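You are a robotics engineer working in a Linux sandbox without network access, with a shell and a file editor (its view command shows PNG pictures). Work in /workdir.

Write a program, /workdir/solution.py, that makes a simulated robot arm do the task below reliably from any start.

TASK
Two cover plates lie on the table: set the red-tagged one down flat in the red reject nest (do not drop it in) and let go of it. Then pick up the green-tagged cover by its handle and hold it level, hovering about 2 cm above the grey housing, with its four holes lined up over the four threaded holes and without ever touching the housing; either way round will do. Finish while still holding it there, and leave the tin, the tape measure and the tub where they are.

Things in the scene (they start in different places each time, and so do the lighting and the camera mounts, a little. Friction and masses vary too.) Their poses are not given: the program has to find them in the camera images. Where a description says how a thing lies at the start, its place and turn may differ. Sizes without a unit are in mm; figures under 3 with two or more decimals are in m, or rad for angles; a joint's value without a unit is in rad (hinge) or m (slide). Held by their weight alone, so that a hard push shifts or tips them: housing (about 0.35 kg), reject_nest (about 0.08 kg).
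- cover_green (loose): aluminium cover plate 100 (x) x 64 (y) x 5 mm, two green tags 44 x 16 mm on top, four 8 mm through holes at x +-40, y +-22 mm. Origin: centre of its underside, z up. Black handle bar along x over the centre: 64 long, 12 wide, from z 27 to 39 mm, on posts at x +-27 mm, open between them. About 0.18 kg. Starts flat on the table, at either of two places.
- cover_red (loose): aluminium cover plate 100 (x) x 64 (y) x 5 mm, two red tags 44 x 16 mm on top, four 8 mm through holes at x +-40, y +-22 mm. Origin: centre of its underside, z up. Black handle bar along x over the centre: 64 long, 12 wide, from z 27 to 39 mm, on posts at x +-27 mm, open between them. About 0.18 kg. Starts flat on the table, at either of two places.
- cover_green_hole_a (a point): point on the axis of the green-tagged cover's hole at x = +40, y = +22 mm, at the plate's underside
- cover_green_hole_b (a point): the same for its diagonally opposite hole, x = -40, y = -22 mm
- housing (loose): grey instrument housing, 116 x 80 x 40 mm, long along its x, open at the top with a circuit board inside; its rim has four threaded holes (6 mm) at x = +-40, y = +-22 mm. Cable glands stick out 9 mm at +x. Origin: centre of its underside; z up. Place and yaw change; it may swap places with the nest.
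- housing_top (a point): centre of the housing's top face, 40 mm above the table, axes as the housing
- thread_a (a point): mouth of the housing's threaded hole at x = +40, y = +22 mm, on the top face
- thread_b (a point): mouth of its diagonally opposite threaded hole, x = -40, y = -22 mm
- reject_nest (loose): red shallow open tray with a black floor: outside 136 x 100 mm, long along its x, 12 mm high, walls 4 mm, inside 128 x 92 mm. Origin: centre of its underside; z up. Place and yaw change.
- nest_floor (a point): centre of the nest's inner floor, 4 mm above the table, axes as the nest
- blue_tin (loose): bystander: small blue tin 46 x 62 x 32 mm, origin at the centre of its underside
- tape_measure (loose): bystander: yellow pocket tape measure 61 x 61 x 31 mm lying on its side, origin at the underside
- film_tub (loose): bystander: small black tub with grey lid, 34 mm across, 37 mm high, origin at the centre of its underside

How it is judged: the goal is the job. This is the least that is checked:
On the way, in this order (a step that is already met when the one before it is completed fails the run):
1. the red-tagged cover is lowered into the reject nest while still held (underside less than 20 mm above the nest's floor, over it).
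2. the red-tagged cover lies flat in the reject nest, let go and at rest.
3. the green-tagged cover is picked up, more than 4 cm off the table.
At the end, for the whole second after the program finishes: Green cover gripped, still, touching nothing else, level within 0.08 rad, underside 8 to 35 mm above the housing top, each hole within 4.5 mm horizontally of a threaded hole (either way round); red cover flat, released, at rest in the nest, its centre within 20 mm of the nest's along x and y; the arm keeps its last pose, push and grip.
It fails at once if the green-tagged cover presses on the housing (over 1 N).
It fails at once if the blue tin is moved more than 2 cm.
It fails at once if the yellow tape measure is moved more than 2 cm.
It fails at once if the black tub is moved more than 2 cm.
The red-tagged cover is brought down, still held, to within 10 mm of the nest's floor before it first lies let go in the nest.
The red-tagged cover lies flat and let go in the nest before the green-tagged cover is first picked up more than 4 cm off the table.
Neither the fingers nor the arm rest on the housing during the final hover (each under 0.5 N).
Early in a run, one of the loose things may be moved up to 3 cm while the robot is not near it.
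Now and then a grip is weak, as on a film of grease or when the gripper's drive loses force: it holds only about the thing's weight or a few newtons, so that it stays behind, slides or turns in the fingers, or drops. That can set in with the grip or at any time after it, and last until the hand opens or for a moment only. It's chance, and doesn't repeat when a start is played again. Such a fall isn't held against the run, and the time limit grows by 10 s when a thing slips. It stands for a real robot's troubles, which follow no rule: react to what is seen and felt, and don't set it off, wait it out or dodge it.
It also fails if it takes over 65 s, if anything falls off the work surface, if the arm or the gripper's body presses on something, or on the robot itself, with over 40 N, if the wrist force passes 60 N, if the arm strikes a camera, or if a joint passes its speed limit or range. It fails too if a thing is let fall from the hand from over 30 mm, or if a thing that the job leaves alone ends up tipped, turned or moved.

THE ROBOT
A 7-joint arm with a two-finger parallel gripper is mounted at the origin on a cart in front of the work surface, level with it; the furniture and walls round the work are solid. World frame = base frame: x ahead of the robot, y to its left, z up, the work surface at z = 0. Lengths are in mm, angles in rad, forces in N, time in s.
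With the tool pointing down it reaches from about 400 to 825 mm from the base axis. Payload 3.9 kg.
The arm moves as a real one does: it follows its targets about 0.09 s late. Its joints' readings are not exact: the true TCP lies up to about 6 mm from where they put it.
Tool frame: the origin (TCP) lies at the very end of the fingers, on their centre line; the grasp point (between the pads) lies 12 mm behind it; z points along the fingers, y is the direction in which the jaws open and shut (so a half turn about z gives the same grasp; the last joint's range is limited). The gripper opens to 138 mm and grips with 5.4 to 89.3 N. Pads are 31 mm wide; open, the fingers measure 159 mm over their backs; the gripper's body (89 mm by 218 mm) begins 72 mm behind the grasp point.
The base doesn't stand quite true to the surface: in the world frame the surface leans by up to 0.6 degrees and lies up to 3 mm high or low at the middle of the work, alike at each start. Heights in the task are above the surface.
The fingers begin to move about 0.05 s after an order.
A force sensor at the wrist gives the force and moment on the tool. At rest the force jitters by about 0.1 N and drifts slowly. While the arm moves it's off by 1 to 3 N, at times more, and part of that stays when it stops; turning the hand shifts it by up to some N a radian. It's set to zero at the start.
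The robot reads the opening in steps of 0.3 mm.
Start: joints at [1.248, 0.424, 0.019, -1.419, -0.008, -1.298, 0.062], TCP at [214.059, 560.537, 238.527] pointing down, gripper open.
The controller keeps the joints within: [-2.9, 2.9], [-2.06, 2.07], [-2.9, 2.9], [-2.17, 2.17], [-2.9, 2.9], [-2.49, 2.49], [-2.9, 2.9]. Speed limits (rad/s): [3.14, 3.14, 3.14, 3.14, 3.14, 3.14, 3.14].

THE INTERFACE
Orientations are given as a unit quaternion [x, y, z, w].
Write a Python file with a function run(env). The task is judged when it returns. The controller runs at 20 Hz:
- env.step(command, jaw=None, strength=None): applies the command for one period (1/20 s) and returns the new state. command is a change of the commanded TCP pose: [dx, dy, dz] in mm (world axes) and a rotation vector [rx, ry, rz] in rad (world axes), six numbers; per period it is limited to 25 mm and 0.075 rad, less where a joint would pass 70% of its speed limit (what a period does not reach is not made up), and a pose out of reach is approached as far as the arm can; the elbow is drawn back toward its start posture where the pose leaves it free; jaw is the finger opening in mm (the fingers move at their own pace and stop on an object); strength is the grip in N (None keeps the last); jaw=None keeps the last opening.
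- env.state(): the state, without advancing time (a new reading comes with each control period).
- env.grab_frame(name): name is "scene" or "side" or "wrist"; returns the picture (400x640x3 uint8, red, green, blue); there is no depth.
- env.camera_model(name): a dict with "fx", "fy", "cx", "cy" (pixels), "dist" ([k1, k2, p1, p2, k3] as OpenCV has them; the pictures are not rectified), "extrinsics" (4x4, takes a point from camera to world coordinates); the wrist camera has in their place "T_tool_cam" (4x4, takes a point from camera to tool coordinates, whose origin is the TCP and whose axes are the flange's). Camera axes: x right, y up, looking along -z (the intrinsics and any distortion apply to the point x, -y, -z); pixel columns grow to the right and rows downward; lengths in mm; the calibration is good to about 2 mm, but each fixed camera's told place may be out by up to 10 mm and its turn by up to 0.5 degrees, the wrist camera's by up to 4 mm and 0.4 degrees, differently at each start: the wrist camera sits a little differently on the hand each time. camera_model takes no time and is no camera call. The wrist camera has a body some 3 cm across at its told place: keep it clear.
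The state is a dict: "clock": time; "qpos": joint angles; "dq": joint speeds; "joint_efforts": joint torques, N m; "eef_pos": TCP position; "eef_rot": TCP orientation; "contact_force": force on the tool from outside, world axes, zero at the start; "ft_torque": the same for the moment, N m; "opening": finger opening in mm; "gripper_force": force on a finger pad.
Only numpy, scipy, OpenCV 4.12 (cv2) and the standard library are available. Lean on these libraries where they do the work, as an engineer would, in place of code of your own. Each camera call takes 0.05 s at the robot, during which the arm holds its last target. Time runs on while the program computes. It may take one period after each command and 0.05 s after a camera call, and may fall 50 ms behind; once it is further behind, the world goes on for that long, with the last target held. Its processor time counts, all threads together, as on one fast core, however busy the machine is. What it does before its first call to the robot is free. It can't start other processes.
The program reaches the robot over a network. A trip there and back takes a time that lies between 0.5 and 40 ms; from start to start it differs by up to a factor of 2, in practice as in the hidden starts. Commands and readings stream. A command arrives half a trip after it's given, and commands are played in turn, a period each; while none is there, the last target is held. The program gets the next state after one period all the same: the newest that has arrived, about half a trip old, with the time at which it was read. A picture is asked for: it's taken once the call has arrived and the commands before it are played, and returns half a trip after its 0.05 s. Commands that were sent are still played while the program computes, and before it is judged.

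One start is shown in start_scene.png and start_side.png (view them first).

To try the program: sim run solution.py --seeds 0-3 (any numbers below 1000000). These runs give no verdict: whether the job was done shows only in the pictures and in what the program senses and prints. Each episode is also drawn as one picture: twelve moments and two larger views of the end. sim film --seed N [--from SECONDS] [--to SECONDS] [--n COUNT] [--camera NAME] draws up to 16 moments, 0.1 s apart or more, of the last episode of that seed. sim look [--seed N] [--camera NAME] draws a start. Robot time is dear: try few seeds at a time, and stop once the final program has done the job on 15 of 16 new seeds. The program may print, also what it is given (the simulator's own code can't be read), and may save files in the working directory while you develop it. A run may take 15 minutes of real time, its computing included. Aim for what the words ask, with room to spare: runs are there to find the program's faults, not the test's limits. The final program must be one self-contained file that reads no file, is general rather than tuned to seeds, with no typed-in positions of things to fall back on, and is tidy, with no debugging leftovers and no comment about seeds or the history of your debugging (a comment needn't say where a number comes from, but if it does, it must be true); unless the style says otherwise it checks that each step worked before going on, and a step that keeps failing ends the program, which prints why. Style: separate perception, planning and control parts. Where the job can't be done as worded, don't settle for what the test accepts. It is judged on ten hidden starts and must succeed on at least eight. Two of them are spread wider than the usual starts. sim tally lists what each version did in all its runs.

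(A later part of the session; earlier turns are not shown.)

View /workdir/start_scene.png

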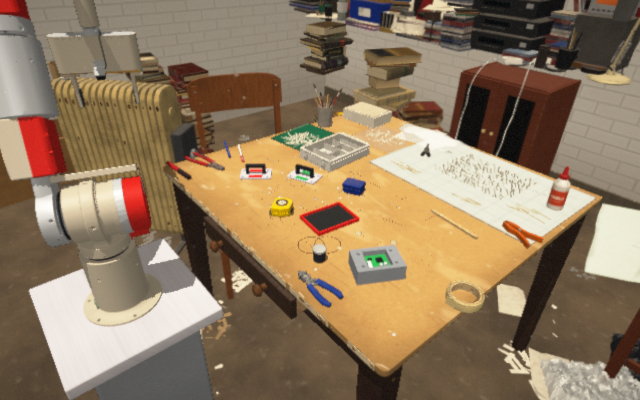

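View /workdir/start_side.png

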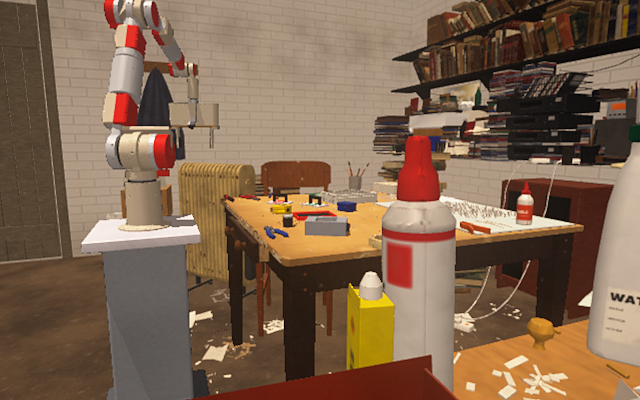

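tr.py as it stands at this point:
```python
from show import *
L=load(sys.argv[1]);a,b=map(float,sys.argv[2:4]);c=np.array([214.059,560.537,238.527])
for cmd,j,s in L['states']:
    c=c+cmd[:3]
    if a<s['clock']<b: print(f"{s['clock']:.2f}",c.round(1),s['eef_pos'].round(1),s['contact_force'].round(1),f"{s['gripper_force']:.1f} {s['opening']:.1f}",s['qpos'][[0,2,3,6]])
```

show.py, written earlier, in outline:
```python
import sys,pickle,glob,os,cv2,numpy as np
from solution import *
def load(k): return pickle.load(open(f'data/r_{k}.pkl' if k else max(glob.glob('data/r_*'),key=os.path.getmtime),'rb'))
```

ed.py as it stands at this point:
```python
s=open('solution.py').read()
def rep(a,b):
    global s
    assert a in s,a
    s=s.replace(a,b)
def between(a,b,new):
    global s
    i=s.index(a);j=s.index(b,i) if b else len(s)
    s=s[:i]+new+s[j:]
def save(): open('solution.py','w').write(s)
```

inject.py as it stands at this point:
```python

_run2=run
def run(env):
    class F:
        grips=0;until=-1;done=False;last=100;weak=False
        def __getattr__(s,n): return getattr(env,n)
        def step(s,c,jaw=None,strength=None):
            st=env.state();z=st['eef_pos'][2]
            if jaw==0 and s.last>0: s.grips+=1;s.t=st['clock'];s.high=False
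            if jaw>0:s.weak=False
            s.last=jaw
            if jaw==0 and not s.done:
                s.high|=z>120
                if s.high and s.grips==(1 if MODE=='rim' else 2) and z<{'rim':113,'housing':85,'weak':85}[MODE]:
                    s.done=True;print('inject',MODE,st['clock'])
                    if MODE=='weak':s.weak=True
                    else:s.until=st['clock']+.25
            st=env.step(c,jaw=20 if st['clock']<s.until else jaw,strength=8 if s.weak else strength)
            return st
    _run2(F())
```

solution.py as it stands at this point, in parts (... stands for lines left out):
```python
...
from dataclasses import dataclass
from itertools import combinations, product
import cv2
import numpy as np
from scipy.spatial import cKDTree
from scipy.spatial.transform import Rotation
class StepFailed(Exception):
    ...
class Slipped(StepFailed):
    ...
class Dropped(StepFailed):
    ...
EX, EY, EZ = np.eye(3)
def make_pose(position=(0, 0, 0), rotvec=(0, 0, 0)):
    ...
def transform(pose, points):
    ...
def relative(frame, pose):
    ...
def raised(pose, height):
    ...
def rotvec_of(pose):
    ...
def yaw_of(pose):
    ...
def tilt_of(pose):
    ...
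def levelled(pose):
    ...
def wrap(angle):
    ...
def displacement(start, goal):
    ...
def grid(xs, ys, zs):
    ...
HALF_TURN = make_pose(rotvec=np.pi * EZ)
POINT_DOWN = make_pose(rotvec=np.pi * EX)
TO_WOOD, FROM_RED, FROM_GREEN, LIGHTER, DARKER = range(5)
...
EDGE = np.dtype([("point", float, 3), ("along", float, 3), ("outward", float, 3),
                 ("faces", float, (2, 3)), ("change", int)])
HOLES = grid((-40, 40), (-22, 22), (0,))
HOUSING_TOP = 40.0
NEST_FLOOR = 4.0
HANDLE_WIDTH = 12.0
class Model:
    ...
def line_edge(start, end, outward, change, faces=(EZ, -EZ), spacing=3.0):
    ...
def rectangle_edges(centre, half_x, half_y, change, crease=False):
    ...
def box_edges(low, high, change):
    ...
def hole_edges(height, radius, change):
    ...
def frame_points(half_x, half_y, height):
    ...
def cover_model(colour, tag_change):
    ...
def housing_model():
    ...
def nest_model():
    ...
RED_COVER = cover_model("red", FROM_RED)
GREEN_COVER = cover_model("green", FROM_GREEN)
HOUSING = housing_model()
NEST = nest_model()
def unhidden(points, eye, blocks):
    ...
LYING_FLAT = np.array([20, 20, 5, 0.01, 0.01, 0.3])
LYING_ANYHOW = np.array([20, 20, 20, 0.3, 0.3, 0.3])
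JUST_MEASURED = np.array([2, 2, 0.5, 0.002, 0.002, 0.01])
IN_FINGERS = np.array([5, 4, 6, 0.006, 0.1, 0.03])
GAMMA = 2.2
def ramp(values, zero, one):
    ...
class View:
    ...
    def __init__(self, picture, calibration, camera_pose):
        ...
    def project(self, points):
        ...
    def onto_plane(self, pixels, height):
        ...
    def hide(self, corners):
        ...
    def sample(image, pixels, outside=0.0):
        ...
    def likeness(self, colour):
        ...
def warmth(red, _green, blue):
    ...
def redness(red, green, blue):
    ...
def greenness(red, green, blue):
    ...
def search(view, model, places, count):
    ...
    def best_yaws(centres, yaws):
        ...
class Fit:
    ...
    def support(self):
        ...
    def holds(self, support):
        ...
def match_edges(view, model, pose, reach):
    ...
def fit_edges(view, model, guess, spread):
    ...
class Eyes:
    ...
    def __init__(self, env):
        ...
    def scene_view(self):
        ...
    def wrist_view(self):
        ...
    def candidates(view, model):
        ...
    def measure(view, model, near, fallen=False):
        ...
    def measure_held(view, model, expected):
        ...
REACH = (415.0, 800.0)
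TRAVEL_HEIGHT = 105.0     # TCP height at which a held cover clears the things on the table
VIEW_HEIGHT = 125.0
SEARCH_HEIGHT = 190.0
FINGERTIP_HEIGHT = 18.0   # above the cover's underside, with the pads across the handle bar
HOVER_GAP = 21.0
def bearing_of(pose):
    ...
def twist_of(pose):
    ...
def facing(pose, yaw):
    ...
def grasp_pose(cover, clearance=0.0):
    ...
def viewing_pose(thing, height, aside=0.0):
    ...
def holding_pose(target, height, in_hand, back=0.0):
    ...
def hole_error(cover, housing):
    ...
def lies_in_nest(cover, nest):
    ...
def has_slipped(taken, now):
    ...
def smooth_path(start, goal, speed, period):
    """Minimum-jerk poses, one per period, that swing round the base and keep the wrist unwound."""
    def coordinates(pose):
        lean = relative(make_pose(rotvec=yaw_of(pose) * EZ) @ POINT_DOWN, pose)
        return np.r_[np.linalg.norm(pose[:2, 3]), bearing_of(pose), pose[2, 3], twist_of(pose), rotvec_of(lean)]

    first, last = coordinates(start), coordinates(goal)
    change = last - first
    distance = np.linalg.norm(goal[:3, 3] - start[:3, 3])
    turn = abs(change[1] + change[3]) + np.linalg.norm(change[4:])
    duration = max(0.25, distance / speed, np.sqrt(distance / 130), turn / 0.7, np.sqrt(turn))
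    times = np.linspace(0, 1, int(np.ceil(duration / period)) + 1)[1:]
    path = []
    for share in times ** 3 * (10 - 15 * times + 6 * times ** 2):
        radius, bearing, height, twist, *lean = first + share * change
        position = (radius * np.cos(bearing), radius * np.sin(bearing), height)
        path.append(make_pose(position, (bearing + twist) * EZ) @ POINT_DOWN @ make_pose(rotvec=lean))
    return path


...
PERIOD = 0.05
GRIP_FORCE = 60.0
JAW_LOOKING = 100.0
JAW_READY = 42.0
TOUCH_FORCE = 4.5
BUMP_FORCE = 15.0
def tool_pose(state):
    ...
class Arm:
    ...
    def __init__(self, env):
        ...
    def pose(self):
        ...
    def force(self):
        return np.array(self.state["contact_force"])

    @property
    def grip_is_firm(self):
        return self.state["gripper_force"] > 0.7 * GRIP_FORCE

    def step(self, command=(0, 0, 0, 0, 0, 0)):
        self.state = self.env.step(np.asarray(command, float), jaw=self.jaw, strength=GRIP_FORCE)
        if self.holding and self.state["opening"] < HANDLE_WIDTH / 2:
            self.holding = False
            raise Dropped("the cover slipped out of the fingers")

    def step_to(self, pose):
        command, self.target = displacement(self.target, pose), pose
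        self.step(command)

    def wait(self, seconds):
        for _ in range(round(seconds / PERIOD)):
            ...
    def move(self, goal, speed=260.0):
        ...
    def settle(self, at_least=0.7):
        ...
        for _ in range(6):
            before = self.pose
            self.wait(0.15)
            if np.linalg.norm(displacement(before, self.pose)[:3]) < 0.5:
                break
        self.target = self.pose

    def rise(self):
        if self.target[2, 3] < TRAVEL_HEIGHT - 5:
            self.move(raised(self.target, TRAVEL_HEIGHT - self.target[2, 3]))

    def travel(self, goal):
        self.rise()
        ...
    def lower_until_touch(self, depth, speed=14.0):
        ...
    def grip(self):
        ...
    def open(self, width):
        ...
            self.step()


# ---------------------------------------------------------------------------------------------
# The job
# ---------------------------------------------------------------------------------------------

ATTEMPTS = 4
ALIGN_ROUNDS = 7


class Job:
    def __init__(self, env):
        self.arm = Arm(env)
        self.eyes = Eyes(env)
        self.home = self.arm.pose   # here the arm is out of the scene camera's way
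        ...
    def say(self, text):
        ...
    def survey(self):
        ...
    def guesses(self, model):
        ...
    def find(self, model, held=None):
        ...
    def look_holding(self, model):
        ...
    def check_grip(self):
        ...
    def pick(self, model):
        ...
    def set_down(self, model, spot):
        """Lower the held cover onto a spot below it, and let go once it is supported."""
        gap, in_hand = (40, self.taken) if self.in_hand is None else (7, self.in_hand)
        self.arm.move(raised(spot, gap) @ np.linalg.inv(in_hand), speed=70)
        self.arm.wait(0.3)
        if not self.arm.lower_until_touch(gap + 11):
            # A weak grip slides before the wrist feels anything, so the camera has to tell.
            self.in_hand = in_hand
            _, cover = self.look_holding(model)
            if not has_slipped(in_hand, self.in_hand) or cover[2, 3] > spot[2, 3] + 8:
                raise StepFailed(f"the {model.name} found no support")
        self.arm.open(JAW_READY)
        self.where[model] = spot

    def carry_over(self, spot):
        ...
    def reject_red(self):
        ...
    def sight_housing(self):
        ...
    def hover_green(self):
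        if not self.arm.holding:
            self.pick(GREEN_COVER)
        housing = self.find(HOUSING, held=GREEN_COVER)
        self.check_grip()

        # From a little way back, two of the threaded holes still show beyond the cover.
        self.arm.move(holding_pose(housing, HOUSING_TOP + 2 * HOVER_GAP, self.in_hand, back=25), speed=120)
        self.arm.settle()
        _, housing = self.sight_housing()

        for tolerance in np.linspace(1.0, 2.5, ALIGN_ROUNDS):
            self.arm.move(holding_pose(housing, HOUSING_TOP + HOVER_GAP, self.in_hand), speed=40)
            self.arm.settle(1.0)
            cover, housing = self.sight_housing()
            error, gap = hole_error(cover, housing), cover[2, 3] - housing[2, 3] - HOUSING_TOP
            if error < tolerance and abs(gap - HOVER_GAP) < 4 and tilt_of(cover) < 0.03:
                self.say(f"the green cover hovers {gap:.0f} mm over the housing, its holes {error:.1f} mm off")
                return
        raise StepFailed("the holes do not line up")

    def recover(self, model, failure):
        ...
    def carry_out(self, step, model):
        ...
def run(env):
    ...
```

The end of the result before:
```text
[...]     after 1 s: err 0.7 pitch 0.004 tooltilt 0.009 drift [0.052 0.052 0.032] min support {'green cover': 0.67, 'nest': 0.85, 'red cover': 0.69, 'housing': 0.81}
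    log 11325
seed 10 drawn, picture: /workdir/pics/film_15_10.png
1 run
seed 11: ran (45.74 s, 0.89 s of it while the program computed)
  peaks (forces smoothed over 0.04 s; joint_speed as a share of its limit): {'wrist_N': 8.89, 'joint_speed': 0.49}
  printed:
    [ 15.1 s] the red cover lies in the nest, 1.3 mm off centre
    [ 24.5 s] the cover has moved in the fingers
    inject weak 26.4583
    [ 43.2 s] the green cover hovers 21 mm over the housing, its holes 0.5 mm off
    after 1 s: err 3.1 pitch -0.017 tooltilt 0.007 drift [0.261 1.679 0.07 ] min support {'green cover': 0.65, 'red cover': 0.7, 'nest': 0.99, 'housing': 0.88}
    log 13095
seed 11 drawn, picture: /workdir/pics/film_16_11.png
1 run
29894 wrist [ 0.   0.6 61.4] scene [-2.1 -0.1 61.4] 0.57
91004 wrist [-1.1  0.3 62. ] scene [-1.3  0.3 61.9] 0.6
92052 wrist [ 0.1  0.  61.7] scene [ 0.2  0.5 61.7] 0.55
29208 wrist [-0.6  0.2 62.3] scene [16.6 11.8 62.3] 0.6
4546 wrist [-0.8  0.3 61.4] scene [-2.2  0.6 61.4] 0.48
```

```bash
cd /workdir; python3 show.py 38234 | head -22| cut -c1-150; echo; python3 tr.py 38234 5.5 6.3;echo; python3 show.py 11325 | tail -24| cut -c1-150; echo; python3 show.py 29208 | grep housing | cut -c1-90; python3 -c "
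from show import *
L=load(29208);print([Eyes.candidates(mkview(L,i),HOUSING)[0][:2,3] for i in(0,)])"; python3 tr.py 13095 39.6 44 | awk 'NR%2';  python3 show.py 13095 | tail -21| cut -c1-150
```

View /workdir/m.png

```text
1 2.8 red cover 304/431 world [433.5 309.    3.5] yaw 0.318 tilt 0.004 hand [  26.6  -41.7 -126.8] [0.005 0.003 0.002] grip 0 99.9
1 2.8 red cover 42/352 world [406.2 274.4  -0. ] yaw 1.466 tilt 0.000 hand [ -10.1  -66.  -130.4] [ 0.011 -0.001  1.15 ] grip 0 99.9
2 5.3 red cover 171/229 world [433.1 305.    2.7] yaw 0.309 tilt 0.014 hand [ -3.5  -1.6 -19.8] [ 0.001  0.019 -0.003] grip 14 12.0
3 5.9 red cover 185/254 world [433.3 302.9   3.4] yaw 0.312 tilt 0.012 hand [ -0.3  -1.6 -31. ] [ 0.002  0.011 -0.   ] grip 5 12.0
4 8.9 red cover 315/435 world [435.1 303.    4. ] yaw 0.309 tilt 0.016 hand [  40.5  -16.5 -188.2] [-0.007 -0.011  0.004] grip 0 99.9
4 8.9 red cover 68/342 world [293.8 496.4 -39. ] yaw 1.644 tilt 0.378 hand [ -36.3  210.4 -231.4] [-0.245 -0.32   1.305] grip 0 99.9
4 8.9 red cover 314/435 world [435.1 303.    4.2] yaw 0.309 tilt 0.016 hand [  40.5  -16.5 -188.1] [-0.007 -0.011  0.004] grip 0 99.9
4 8.9 red cover 49/361 world [307.  479.5   0.1] yaw 1.604 tilt 0.098 hand [ -28.7  190.3 -192.2] [-0.089  0.058  1.3  ] grip 0 99.9
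4 8.9 red cover 314/435 world [435.1 303.    4.3] yaw 0.309 tilt 0.017 hand [  40.5  -16.5 -187.9] [-0.007 -0.013  0.004] grip 0 99.9
4 8.9 red cover 44/378 world [313.4 480.5  21.8] yaw 1.524 tilt 0.127 hand [ -22.2  189.4 -170.6] [0.11  0.085 1.217] grip 0 99.9
4 8.9 red cover 315/435 world [435.1 303.    4.1] yaw 0.309 tilt 0.016 hand [  40.5  -16.5 -188.2] [-0.007 -0.011  0.004] grip 0 99.9
5 12.2 red cover 171/236 world [434.2 300.8   2.9] yaw 0.307 tilt 0.009 hand [ -1.7  -1.6 -19.3] [ 0.001  0.024 -0.   ] grip 60 11.7
6 12.8 red cover 178/245 world [432.2 299.1   9.3] yaw 0.307 tilt 0.016 hand [ -0.5  -1.7 -22.2] [ 0.002  0.023 -0.   ] grip 60 11.7
7 16.8 red cover 318/435 world [436.9 302.9   4. ] yaw 0.309 tilt 0.021 hand [  47.2  -15.4 -186. ] [-0.007 -0.02  -0.001] grip 0 99.9
7 16.8 red cover 47/347 world [297.9 488.  -29.4] yaw 1.648 tilt 0.362 hand [ -28.9  203.1 -219.4] [-0.186 -0.342  1.299] grip 0 99.9
7 16.8 red cover 318/435 world [436.9 302.9   4.2] yaw 0.308 tilt 0.022 hand [  47.2  -15.4 -185.9] [-0.007 -0.021 -0.001] grip 0 99.9
7 16.8 red cover 48/372 world [309.3 474.7   6.7] yaw 1.563 tilt 0.017 hand [ -22.1  187.  -183.3] [-0.019  0.001  1.254] grip 0 99.9
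7 16.8 red cover 318/435 world [436.9 302.9   4.3] yaw 0.309 tilt 0.023 hand [  47.2  -15.4 -185.7] [-0.007 -0.022 -0.001] grip 0 99.9
7 16.8 red cover 42/390 world [316.  473.9  27.8] yaw 1.518 tilt 0.122 hand [ -16.   184.2 -162.2] [0.129 0.01  1.211] grip 0 99.9
7 16.8 red cover 318/435 world [436.9 302.9   4.1] yaw 0.309 tilt 0.021 hand [  47.2  -15.4 -186. ] [-0.007 -0.02  -0.001] grip 0 99.9
8 20.1 red cover 170/234 world [436.1 301.1   3. ] yaw 0.307 tilt 0.009 hand [ -1.8  -1.6 -19.1] [ 0.001  0.028 -0.001] grip 60 11.7
9 20.7 red cover 170/233 world [433.5 299.7  12.4] yaw 0.306 tilt 0.024 hand [ -1.9  -1.6 -19. ] [ 0.003  0.037 -0.001] grip 60 11.7

5.55 [435.7 307.2  34. ] [435.1 306.5  26. ] [ 0.7  0.4 -0.3] 4.9 12.0 [ 0.751 -0.1   -1.843  0.302]
5.60 [435.7 307.2  35.5] [433.9 305.5  28.7] [-0.4 -0.8 -0.3] 4.9 12.0 [ 0.75  -0.1   -1.843  0.303]
5.65 [435.7 307.2  35.7] [433.3 304.9  31.1] [-0.9 -0.4 -0.3] 4.9 12.0 [ 0.75  -0.099 -1.843  0.303]
5.70 [435.7 307.2  35.7] [432.9 304.6  32.6] [-0.5 -1.2 -0.8] 4.9 12.0 [ 0.75  -0.099 -1.843  0.304]
5.75 [435.7 307.2  35.7] [432.8 304.6  33.4] [-0.3 -0.9 -0.5] 4.9 12.0 [ 0.749 -0.098 -1.842  0.305]
5.80 [435.7 307.2  35.7] [433.  304.6  33.9] [-0.2 -0.7 -0.9] 4.9 12.0 [ 0.748 -0.097 -1.841  0.305]
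5.91 [435.7 307.3  36. ] [433.2 304.7  34.7] [-0.5 -0.8 -1. ] 4.9 12.0 [ 0.748 -0.096 -1.839  0.306]
5.96 [435.6 307.6  37.4] [433.2 304.8  35. ] [-0.3 -0.8 -1.3] 4.9 12.0 [ 0.747 -0.096 -1.839  0.307]
6.01 [435.4 308.   39.7] [433.5 305.   35.7] [-0.2 -0.5 -1.7] 4.9 12.0 [ 0.747 -0.095 -1.839  0.308]
6.06 [435.2 308.5  42.1] [434.1 305.2  37.3] [ 0.3 -0.9 -1.6] 4.9 12.0 [ 0.748 -0.095 -1.839  0.31 ]
6.11 [435.1 308.8  43.4] [434.9 305.7  39.6] [-0.2 -1.1 -1.2] 4.9 11.7 [ 0.748 -0.095 -1.839  0.314]
6.16 [435.1 308.9  43.7] [435.8 306.4  42. ] [ 0.4 -0.7 -0.3] 0.0 6.6 [ 0.749 -0.095 -1.838  0.317]
6.21 [435.1 308.9  43.7] [436.  307.1  43.4] [-0.   0.1 -0.4] 0.0 2.2 [ 0.751 -0.095 -1.838  0.319]
6.26 [435.1 308.9  43.7] [435.5 307.7  43.8] [-0.2 -0.4 -0.2] 0.0 0.9 [ 0.752 -0.095 -1.839  0.32 ]

6 19.4 green cover 37/408 world [612.8 259.1  -1.7] yaw 2.247 tilt 0.001 hand [  39.6   20.5 -126.8] [ 0.001 -0.     1.075] grip 0 99.9
7 21.7 green cover 172/246 world [619.3 220.3  -0.9] yaw 1.139 tilt 0.008 hand [  1.1   2.8 -17.6] [0.003 0.006 0.001] grip 52 11.7
8 22.3 green cover 173/246 world [618.6 220.6   8.7] yaw 1.140 tilt 0.014 hand [  1.3   2.7 -17.6] [0.004 0.007 0.001] grip 52 11.7
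9 25.8 green cover 177/246 world [616.3   2.1 107.3] yaw -0.001 tilt 0.009 hand [  1.2   2.7 -17.7] [0.005 0.007 0.   ] grip 52 11.7
9 25.8 housing 280/318 world [ 629.6 -114.7   -2.7] yaw 2.798 tilt 0.004 hand [  14.7 -114.1 -127.7] [ 0.006 -0.001  2.799] grip 52 11.7
9 25.8 housing 20/318 world [ 669.4 -104.1    5.3] yaw 0.123 tilt 0.001 hand [  54.4 -103.5 -119.6] [-0.     0.001  0.124] grip 52 11.7
10 28.1 green cover 170/246 world [ 606.6 -106.1   79.6] yaw -0.344 tilt 0.005 hand [  1.4   2.7 -17.4] [ 0.006  0.002 -0.001] grip 52 11.7
10 28.1 housing 107/126 world [ 629.5 -113.7   -2.7] yaw -0.344 tilt 0.004 hand [ 25.    3.7 -99.9] [ 0.005  0.011 -0.001] grip 52 11.7
11 30.0 green cover 172/254 world [ 628.6 -112.9   38.3] yaw -0.344 tilt 0.006 hand [ -1.7   2.9 -37.6] [ 0.007  0.007 -0.001] grip 60 11.0
12 37.6 green cover 345/434 world [619.2 217.9  -0.7] yaw 1.139 tilt 0.005 hand [  44.6  -14.8 -125.3] [ 0.004 -0.     0.001] grip 0 99.9
12 37.6 green cover 79/417 world [583.  233.9  -0.6] yaw 1.172 tilt 0.001 hand [  44.    24.7 -125.2] [-0.001 -0.001  0.034] grip 0 99.9
13 40.1 green cover 169/239 world [617.3 219.3  -0.9] yaw 1.142 tilt 0.006 hand [ -1.1   2.8 -18.8] [0.003 0.006 0.002] grip 60 11.7
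14 40.7 green cover 168/240 world [614.2 218.3   6.9] yaw 1.141 tilt 0.019 hand [ -1.1   2.9 -18.6] [0.005 0.011 0.001] grip 60 11.7
15 44.5 green cover 192/239 world [627.8  17.7 106.5] yaw -0.343 tilt 0.009 hand [ -1.2   2.8 -18.8] [0.006 0.007 0.001] grip 60 11.7
15 44.5 housing 282/318 world [ 631.3 -114.6   -2.4] yaw 2.797 tilt 0.004 hand [  46.7 -120.6 -127.7] [ 0.007 -0.001  3.141] grip 60 11.7
15 44.5 housing 14/297 world [664.6 -88.6   5.4] yaw 1.892 tilt 0.001 hand [  69.3  -84.9 -119.9] [0.001 0.001 2.237] grip 60 11.7
16 46.8 green cover 164/239 world [ 608.2 -105.7   79.8] yaw -0.345 tilt 0.005 hand [ -0.9   2.8 -18.6] [0.008 0.003 0.   ] grip 60 11.7
16 46.8 housing 145/178 world [ 629.8 -113.8   -2.4] yaw -0.347 tilt 0.004 hand [  21.5    3.  -101. ] [ 0.007  0.011 -0.002] grip 60 11.7
17 48.6 green cover 176/239 world [ 631.2 -113.8   57.8] yaw -0.347 tilt 0.007 hand [ -0.8   2.8 -18.6] [ 0.009 -0.004  0.   ] grip 60 11.7
17 48.6 housing 105/118 world [ 629.9 -114.    -2.4] yaw -0.346 tilt 0.004 hand [ -2.2   2.6 -78.8] [0.008 0.006 0.001] grip 60 11.7
18 50.2 green cover 162/239 world [ 629.2 -114.    59.5] yaw -0.346 tilt 0.008 hand [ -0.9   2.8 -18.5] [0.01  0.004 0.   ] grip 60 11.7
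18 50.2 housing 107/120 world [ 629.8 -113.9   -2.4] yaw -0.346 tilt 0.004 hand [ -0.2   3.5 -80.5] [0.009 0.001 0.001] grip 60 11.7
19 51.4 green cover 161/239 world [ 629.2 -113.9   59.6] yaw -0.346 tilt 0.009 hand [ -0.9   2.8 -18.5] [ 0.01   0.006 -0.   ] grip 60 11.7
19 51.4 housing 107/120 world [ 629.8 -113.9   -2.5] yaw -0.345 tilt 0.004 hand [ -0.2   3.5 -80.5] [0.009 0.001 0.001] grip 60 11.7

9 24.8 housing 288/316 world [ 486.1 -326.1   -0.7] yaw 2.876 tilt 0.006 hand [  71.   -99
10 27.4 housing 106/126 world [ 485.4 -325.8   -0.7] yaw -0.266 tilt 0.006 hand [  22.4   
11 29.2 housing 108/119 world [ 485.3 -326.2   -0.7] yaw -0.265 tilt 0.006 hand [ -0.2   1
12 30.5 housing 108/120 world [ 485.3 -326.2   -0.7] yaw -0.265 tilt 0.006 hand [  2.    1
13 31.6 housing 107/120 world [ 485.3 -326.1   -0.7] yaw -0.265 tilt 0.006 hand [  1.7   1
[array([ 456., -340.])]
39.66 [451.1 -33.9  99.6] [450.9 -34.1  99.8] [-0.6  0.4 -1.1] 60.0 11.7 [ 0.057 -0.067 -2.001  0.451]
39.76 [452.  -34.3  98.6] [450.8 -34.   99.8] [-0.6  0.6 -1.6] 60.0 11.7 [ 0.058 -0.067 -2.001  0.45 ]
39.86 [454.7 -35.5  95.7] [451.2 -34.   99.8] [-1.   0.7 -1.2] 60.0 11.7 [ 0.059 -0.068 -2.001  0.448]
39.96 [458.8 -37.4  91.2] [451.4 -33.3  95.9] [-1.2  0.7 -1.1] 60.0 11.7 [ 0.06  -0.068 -2.001  0.444]
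40.06 [463.5 -39.6  86.1] [455.8 -34.9  91. ] [-1.3  1.1 -1.2] 60.0 11.7 [ 0.055 -0.068 -1.993  0.437]
40.16 [467.6 -41.5  81.7] [461.8 -39.3  86.2] [ 0.3 -0.1 -2.8] 60.0 11.7 [ 0.045 -0.068 -1.982  0.43 ]
40.26 [470.3 -42.8  78.8] [466.2 -42.4  81.7] [ 0.9  0.7 -2.1] 60.0 11.7 [ 0.038 -0.068 -1.973  0.425]
40.36 [471.2 -43.2  77.8] [469.1 -44.7  78.8] [-0.1 -0.2 -1.4] 60.0 11.7 [ 0.032 -0.068 -1.967  0.421]
40.46 [471.2 -43.2  77.7] [470.3 -46.   77.7] [-0.3  0.6 -2.1] 60.0 11.7 [ 0.028 -0.067 -1.965  0.419]
40.56 [471.2 -43.2  77.7] [470.6 -46.3  77.7] [-0.2  0.4 -1.7] 60.0 11.7 [ 0.027 -0.066 -1.964  0.419]
40.66 [471.2 -43.2  77.7] [470.8 -45.9  77.8] [-0.4  0.6 -1.4] 60.0 11.7 [ 0.028 -0.066 -1.964  0.418]
40.76 [471.2 -43.2  77.7] [471.  -44.9  77.7] [-0.5  0.5 -1.5] 60.0 11.7 [ 0.029 -0.066 -1.964  0.418]
40.86 [471.2 -43.2  77.7] [471.2 -44.1  77.7] [-0.4  0.4 -1.5] 60.0 11.7 [ 0.031 -0.066 -1.964  0.418]
40.96 [471.2 -43.2  77.7] [471.3 -43.2  77.7] [-0.2  0.5 -0.9] 60.0 11.7 [ 0.033 -0.066 -1.964  0.418]
41.06 [471.2 -43.2  77.7] [471.4 -42.5  77.7] [-0.1  0.3 -1.3] 60.0 11.7 [ 0.034 -0.066 -1.963  0.417]
41.16 [471.2 -43.2  77.7] [471.5 -41.9  77.6] [-0.3  0.3 -1.5] 60.0 11.7 [ 0.035 -0.066 -1.963  0.417]
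41.26 [471.2 -43.2  77.7] [471.6 -41.3  77.6] [-0.3  0.3 -1.5] 60.0 11.7 [ 0.036 -0.066 -1.963  0.417]
41.36 [471.2 -43.2  77.7] [471.6 -40.8  77.6] [-0.4  0.3 -1.5] 60.0 11.7 [ 0.037 -0.066 -1.963  0.417]
41.46 [471.2 -43.2  77.7] [471.6 -40.7  77.6] [-0.1  0.2 -1.4] 60.0 11.7 [ 0.039 -0.068 -1.963  0.417]
41.56 [471.2 -43.2  77.7] [471.5 -40.7  77.7] [-0.3  0.4 -1.5] 60.0 11.7 [ 0.04  -0.069 -1.963  0.416]
41.73 [471.1 -44.2  77.9] [471.5 -41.1  77.7] [-0.6  0.2 -1.5] 60.0 11.7 [ 0.04  -0.07  -1.963  0.416]
41.83 [470.9 -46.   78.2] [472.2 -42.7  78. ] [-0.4  0.5 -2. ] 60.0 11.7 [ 0.035 -0.07  -1.959  0.413]
41.92 [470.9 -46.1  78.3] [471.7 -45.5  78.2] [-0.6  0.1 -1.6] 60.0 11.7 [ 0.028 -0.07  -1.954  0.41 ]
42.02 [470.9 -46.1  78.3] [471.2 -47.6  78.2] [-0.8  0.5 -1.8] 60.0 11.7 [ 0.023 -0.07  -1.953  0.409]
42.12 [470.9 -46.1  78.3] [470.9 -48.8  78.2] [-0.4  0.6 -2.1] 60.0 11.7 [ 0.021 -0.071 -1.953  0.409]
42.23 [470.9 -46.1  78.3] [470.7 -49.   78.3] [-0.3  0.4 -1.6] 60.0 11.7 [ 0.021 -0.071 -1.953  0.409]
42.33 [470.9 -46.1  78.3] [470.8 -48.3  78.3] [-0.2  0.3 -1.6] 60.0 11.7 [ 0.022 -0.071 -1.952  0.408]
42.42 [470.9 -46.1  78.3] [470.8 -47.4  78.3] [ 0.   0.6 -1.4] 60.0 11.7 [ 0.024 -0.071 -1.952  0.408]
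42.52 [470.9 -46.1  78.3] [470.9 -46.6  78.3] [-0.   0.  -1.6] 60.0 11.7 [ 0.026 -0.072 -1.952  0.408]
42.62 [470.9 -46.1  78.3] [471.  -45.9  78.4] [-0.4  0.1 -1.5] 60.0 11.7 [ 0.027 -0.072 -1.952  0.408]
42.73 [470.9 -46.1  78.3] [471.  -45.4  78.3] [-0.4  0.7 -1.4] 60.0 11.7 [ 0.029 -0.072 -1.952  0.408]
42.83 [470.9 -46.1  78.3] [471.1 -44.9  78.4] [-0.7  0.5 -1.4] 60.0 11.7 [ 0.03  -0.072 -1.952  0.408]
42.92 [470.9 -46.1  78.3] [471.1 -44.5  78.4] [-0.3  0.2 -1.4] 60.0 11.7 [ 0.031 -0.072 -1.952  0.408]
43.02 [470.9 -46.1  78.3] [471.1 -44.1  78.4] [-0.7  0.4 -1.4] 60.0 11.7 [ 0.032 -0.073 -1.952  0.408]
43.12 [470.9 -46.1  78.3] [471.1 -43.9  78.2] [-0.2  0.5 -1.8] 60.0 11.7 [ 0.033 -0.073 -1.952  0.408]
6 17.9 green cover 30/407 world [688.  175.7  -0. ] yaw 2.558 tilt 0.001 hand [  35.2   32.3 -124.3] [-0.002  0.    -2.504] grip 0 99.9
7 20.4 green cover 187/241 world [651.8 151.4  -0.3] yaw -1.197 tilt 0.019 hand [ -0.3  -1.6 -17.8] [0.001 0.018 0.001] grip 60 11.7
8 20.9 green cover 186/241 world [649.  150.3   8.8] yaw -1.196 tilt 0.018 hand [ -0.3  -1.6 -18. ] [0.001 0.016 0.002] grip 60 11.7
9 24.6 green cover 176/241 world [458.5  67.1 104. ] yaw -0.398 tilt 0.042 hand [ -1.2  -1.5 -21.5] [0.002 0.041 0.   ] grip 60 11.7
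9 24.6 housing 301/318 world [472.1 -47.2  -0.6] yaw 2.675 tilt 0.011 hand [  55.7 -101.5 -126. ] [0.009 0.014 3.073] grip 60 11.7
9 24.6 housing 28/223 world [512.2 -37.    0.4] yaw 1.801 tilt 0.000 hand [  88.7  -76.6 -125.1] [ 0.    -0.     2.199] grip 60 11.7
10 31.2 green cover 350/434 world [654.4 150.7  -0.7] yaw 1.946 tilt 0.006 hand [  45.7  -15.7 -126.4] [ 0.002 -0.011 -3.14 ] grip 0 99.9
10 31.2 green cover 45/426 world [702.3 147.7  -1.7] yaw 1.013 tilt 0.001 hand [  66.    27.7 -127.5] [-0.001  0.002  2.211] grip 0 99.9
11 33.6 green cover 193/243 world [652.8 151.3  -0.4] yaw -1.192 tilt 0.017 hand [  0.8  -1.6 -17.4] [0.001 0.019 0.001] grip 60 11.7
12 34.2 green cover 186/243 world [647.7 147.6   7.3] yaw -1.195 tilt 0.024 hand [  0.8  -1.6 -17.5] [0.001 0.016 0.002] grip 60 11.7
13 37.7 green cover 174/242 world [485.   78.4 106.7] yaw -0.465 tilt 0.014 hand [  0.6  -1.4 -17.7] [0.002 0.014 0.001] grip 60 11.7
13 37.7 housing 297/318 world [472.3 -47.3  -0.4] yaw 2.675 tilt 0.011 hand [  45.8 -119.4 -124.9] [-0.009 -0.013 -3.141] grip 60 11.7
13 37.7 housing 34/310 world [513.8 -40.2   1.5] yaw 1.745 tilt 0.000 hand [  79.7  -94.4 -122.9] [ 0.    -0.001  2.212] grip 60 11.7
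14 39.6 green cover 158/242 world [451.3 -36.1  82.4] yaw -0.467 tilt 0.009 hand [  0.9  -1.5 -17.4] [0.002 0.005 0.001] grip 60 11.7
14 39.6 housing 103/114 world [470.9 -45.8  -0.6] yaw -0.467 tilt 0.011 hand [  21.6   -1.2 -100.7] [-0.008  0.021  0.002] grip 60 11.7
15 41.6 green cover 160/242 world [471.8 -42.5  59.8] yaw -0.460 tilt 0.012 hand [  1.   -1.4 -17.9] [ 0.001 -0.007  0.002] grip 60 11.7
15 41.6 housing 107/120 world [470.7 -45.7  -0.6] yaw -0.467 tilt 0.011 hand [  1.1  -4.7 -78.3] [-0.008  0.011 -0.005] grip 60 11.7
16 43.2 green cover 162/243 world [471.3 -46.3  60.4] yaw -0.469 tilt 0.010 hand [  1.1  -1.4 -17.8] [ 0.001 -0.017  0.002] grip 60 11.7
16 43.2 housing 106/119 world [470.6 -46.2  -0.7] yaw -0.467 tilt 0.011 hand [  0.9  -1.5 -78.8] [-0.008 -0.001  0.003] grip 60 11.7
17 44.3 green cover 161/242 world [470.9 -48.2  60.2] yaw -0.474 tilt 0.007 hand [  1.1  -1.5 -17.9] [ 0.    -0.014  0.002] grip 60 11.7
17 44.3 housing 116/132 world [470.5 -45.6  -0.8] yaw -0.467 tilt 0.011 hand [ -0.1   0.8 -79. ] [-0.008 -0.001  0.008] grip 60 11.7
```

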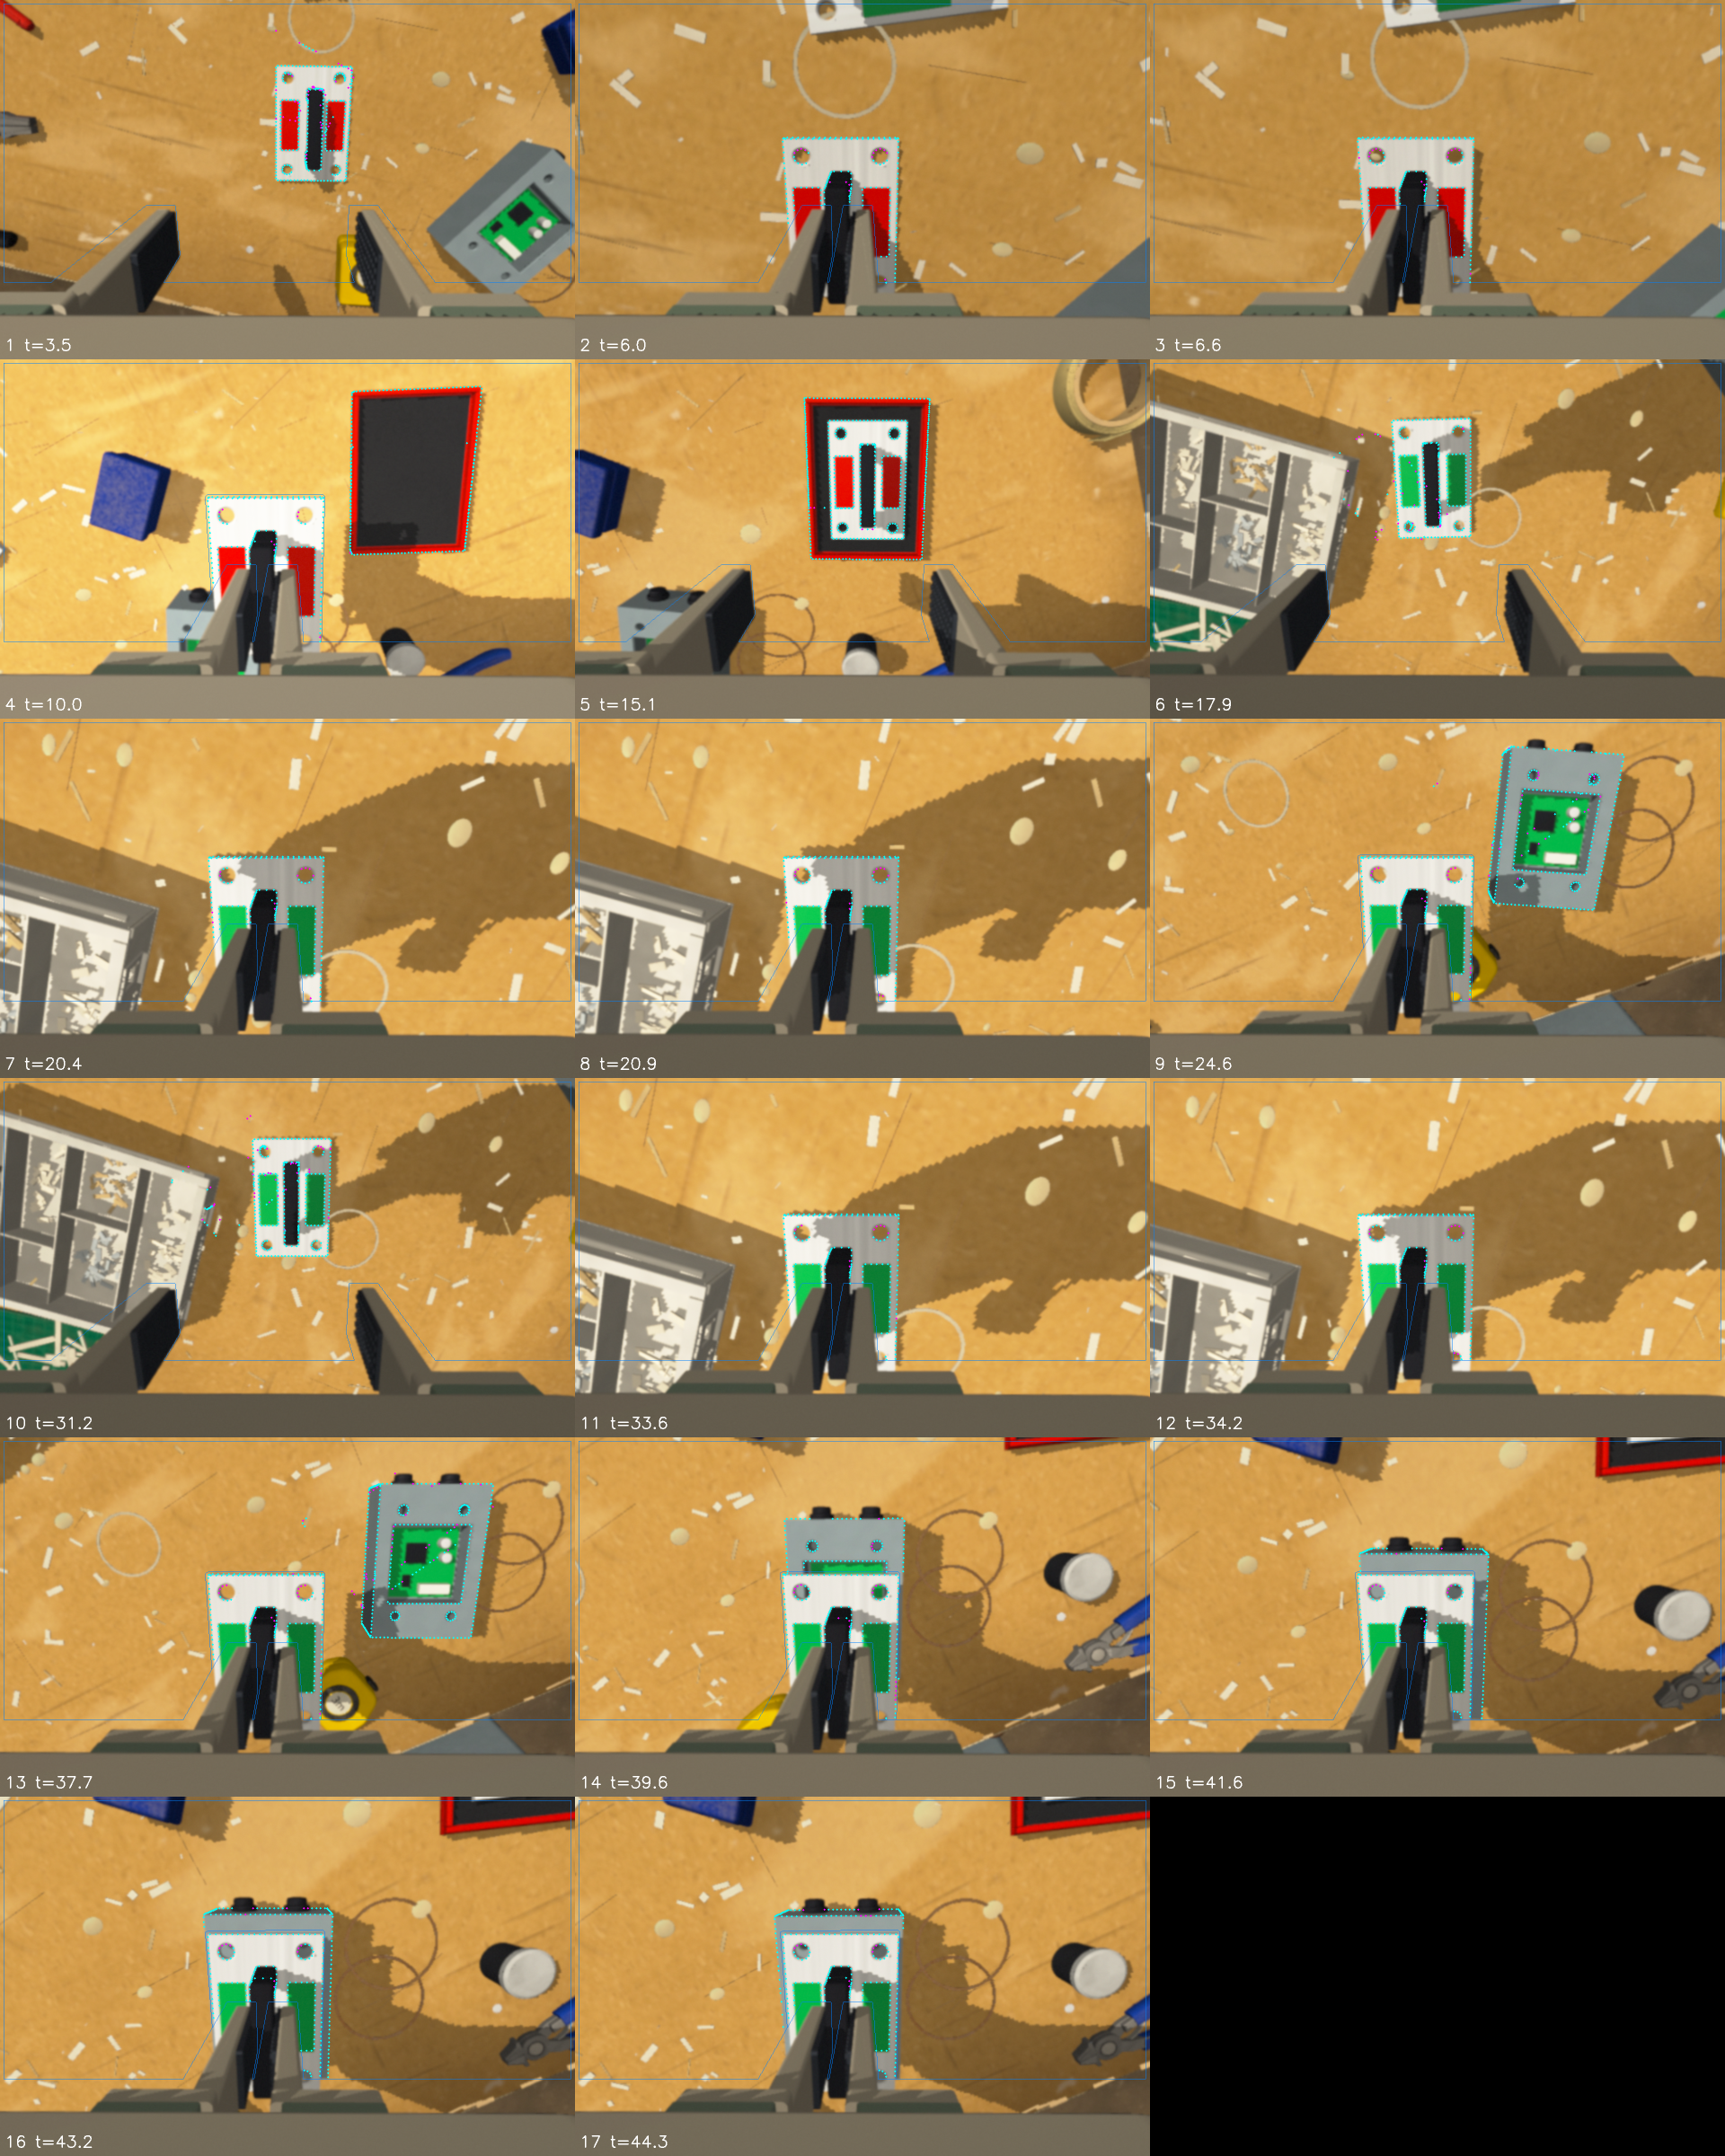

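```bash
cd /workdir; python3 - <<'E'
from ed import *
rep("> 0.7 * GRIP_FORCE","> 0.6 * GRIP_FORCE")
rep("turn = abs(change[1] + change[3]) +","turn = max(abs(change[3]), abs(change[1] + change[3])) +")
rep("turn / 0.7","turn / 0.75")
between("    def step(self","    def step_to",'''    def read(self, state):
        self.state = state
        if self.holding and state["opening"] < HANDLE_WIDTH / 2:
            self.holding = False
            raise Dropped("the cover slipped out of the fingers")

    def step(self, command=(0, 0, 0, 0, 0, 0)):
        self.read(self.env.step(np.asarray(command, float), jaw=self.jaw, strength=GRIP_FORCE))

''')
rep('''    def rise(self):''','''    def come_to_rest(self, patience):
        """Wait without sending commands until the tool has stayed in one place for a second.

        Every command, even a zero one, draws the elbow on and so keeps the joints creeping.
        Camera calls let the time pass with the joint targets held.
        """
        start, times, places = self.state["clock"], [], []
        while self.state["clock"] < start + patience:
            self.env.grab_frame("wrist")
            self.read(self.env.state())
            times.append(self.state["clock"])
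            places.append(self.state["eef_pos"])
            last_second = np.array(places)[np.array(times) > times[-1] - 1]
            if times[-1] > start + 1.4 and np.linalg.norm(np.ptp(last_second, axis=0)) < 0.5:
                break
        self.target = self.pose

    def rise(self):''')
rep('''        for tolerance in np.linspace(1.0, 2.5, ALIGN_ROUNDS):
''','''        for tolerance in np.linspace(*ALIGN_TOLERANCES, ALIGN_ROUNDS):
            late = self.arm.state["clock"] > HURRY_TIME
''')
rep("            self.arm.settle(1.0)\n","            self.arm.come_to_rest(patience=1.8 if late else 3.5)\n")
rep("            if error < tolerance and abs","            lined_up = error < (ALIGN_TOLERANCES[1] if late else tolerance)\n            if lined_up and abs")
rep("ATTEMPTS = 4\nALIGN_ROUNDS = 7\n","ATTEMPTS = 5\nALIGN_ROUNDS = 6\nALIGN_TOLERANCES = (1.2, 2.5)   # hole error accepted in the first round and in the last\nHURRY_TIME = 55.0               # from here on there is little time for further rounds\n")
rep('''        gap, in_hand = (40, self.taken) if self.in_hand is None else (7, self.in_hand)
        self.arm.move(raised(spot, gap) @ np.linalg.inv(in_hand), speed=70)''','''        gap, in_hand = (40, self.taken) if self.in_hand is None else (7, self.in_hand)
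        gap = np.clip((self.arm.pose @ in_hand)[2, 3] - spot[2, 3], 0, gap)
        self.arm.move(raised(spot, gap) @ np.linalg.inv(in_hand), speed=70)''')
save()
E
sed -i "s/st\['clock'\]+.25/st['clock']+.4/; s/'housing':85/'housing':104/" inject.py
cat solution.py harness.py > dev.py; n=6; for m in rim housing; do (cat dev.py inject.py; echo "MODE='$m'") > inj.py; sim run inj.py --seeds $n; n=$((n+1)); done; sim run dev.py --seeds 9,11,12
```

```text
seed 6: ran (42.13 s, 1.05 s of it while the program computed)
  peaks (forces smoothed over 0.04 s; joint_speed as a share of its limit): {'wrist_N': 6.21, 'joint_speed': 0.45}
  printed:
    inject rim 12.1667
    [ 12.8 s] the cover slipped out of the fingers
    [ 26.5 s] the red cover lies in the nest, 1.4 mm off centre
    [ 39.5 s] the green cover hovers 21 mm over the housing, its holes 0.8 mm off
    after 1 s: err 0.6 pitch -0.013 tooltilt 0.005 drift [0.149 0.044 0.142] min support {'nest': 0.91, 'housing': 0.84, 'green cover': 0.64, 'red cover': 0.7}
    log 92052
seed 6 drawn, picture: /workdir/pics/film_17_6.png
1 run
seed 7: ran (41.98 s, 1.07 s of it while the program computed)
  peaks (forces smoothed over 0.04 s; joint_speed as a share of its limit): {'wrist_N': 8.36, 'joint_speed': 0.42}
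  printed:
    [ 15.8 s] the red cover lies in the nest, 0.9 mm off centre
    inject housing 25.825
    [ 26.4 s] the cover slipped out of the fingers
    [ 39.3 s] the green cover hovers 21 mm over the housing, its holes 0.7 mm off
    after 1 s: err 0.7 pitch 0.002 tooltilt 0.011 drift [0.047 0.048 0.035] min support {'housing': 0.85, 'nest': 0.95, 'green cover': 0.64, 'red cover': 0.72}
    log 29208
seed 7 drawn, picture: /workdir/pics/film_18_7.png
1 run
seed 9: ran (32.08 s, 0.8 s of it while the program computed)
  peaks (forces smoothed over 0.04 s; joint_speed as a share of its limit): {'wrist_N': 6.8, 'joint_speed': 0.22}
  printed:
    [ 13.8 s] the red cover lies in the nest, 2.0 mm off centre
    [ 29.5 s] the green cover hovers 21 mm over the housing, its holes 0.2 mm off
    after 1 s: err 0.2 pitch -0.007 tooltilt 0.007 drift [0.054 0.072 0.035] min support {'green cover': 0.64, 'housing': 0.89, 'nest': 0.99, 'red cover': 0.71}
    log 38234
seed 11: ran (40.37 s, 0.86 s of it while the program computed)
  peaks (forces smoothed over 0.04 s; joint_speed as a share of its limit): {'wrist_N': 6.2, 'joint_speed': 0.43}
  printed:
    [  8.2 s] the grip has lost its force
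    [ 22.2 s] the red cover lies in the nest, 1.7 mm off centre
    [ 37.8 s] the green cover hovers 21 mm over the housing, its holes 0.6 mm off
    after 1 s: err 0.7 pitch -0.017 tooltilt 0.011 drift [0.035 0.048 0.034] min support {'housing': 0.88, 'nest': 1.0, 'red cover': 0.7, 'green cover': 0.65}
    log 13095
seed 12: ran (30.36 s, 0.88 s of it while the program computed)
  peaks (forces smoothed over 0.04 s; joint_speed as a share of its limit): {'wrist_N': 7.25, 'joint_speed': 0.26}
  printed:
    [ 14.5 s] the red cover lies in the nest, 1.6 mm off centre
    [ 27.8 s] the green cover hovers 22 mm over the housing, its holes 0.6 mm off
    after 1 s: err 0.7 pitch -0.013 tooltilt 0.009 drift [0.062 0.065 0.088] min support {'nest': 0.98, 'green cover': 0.7, 'red cover': 0.8, 'housing': 0.78}
    log 23399
seed 9 drawn, picture: /workdir/pics/film_21_9.png
seed 11 drawn, picture: /workdir/pics/film_21_11.png
seed 12 drawn, picture: /workdir/pics/film_21_12.png
3 run
```

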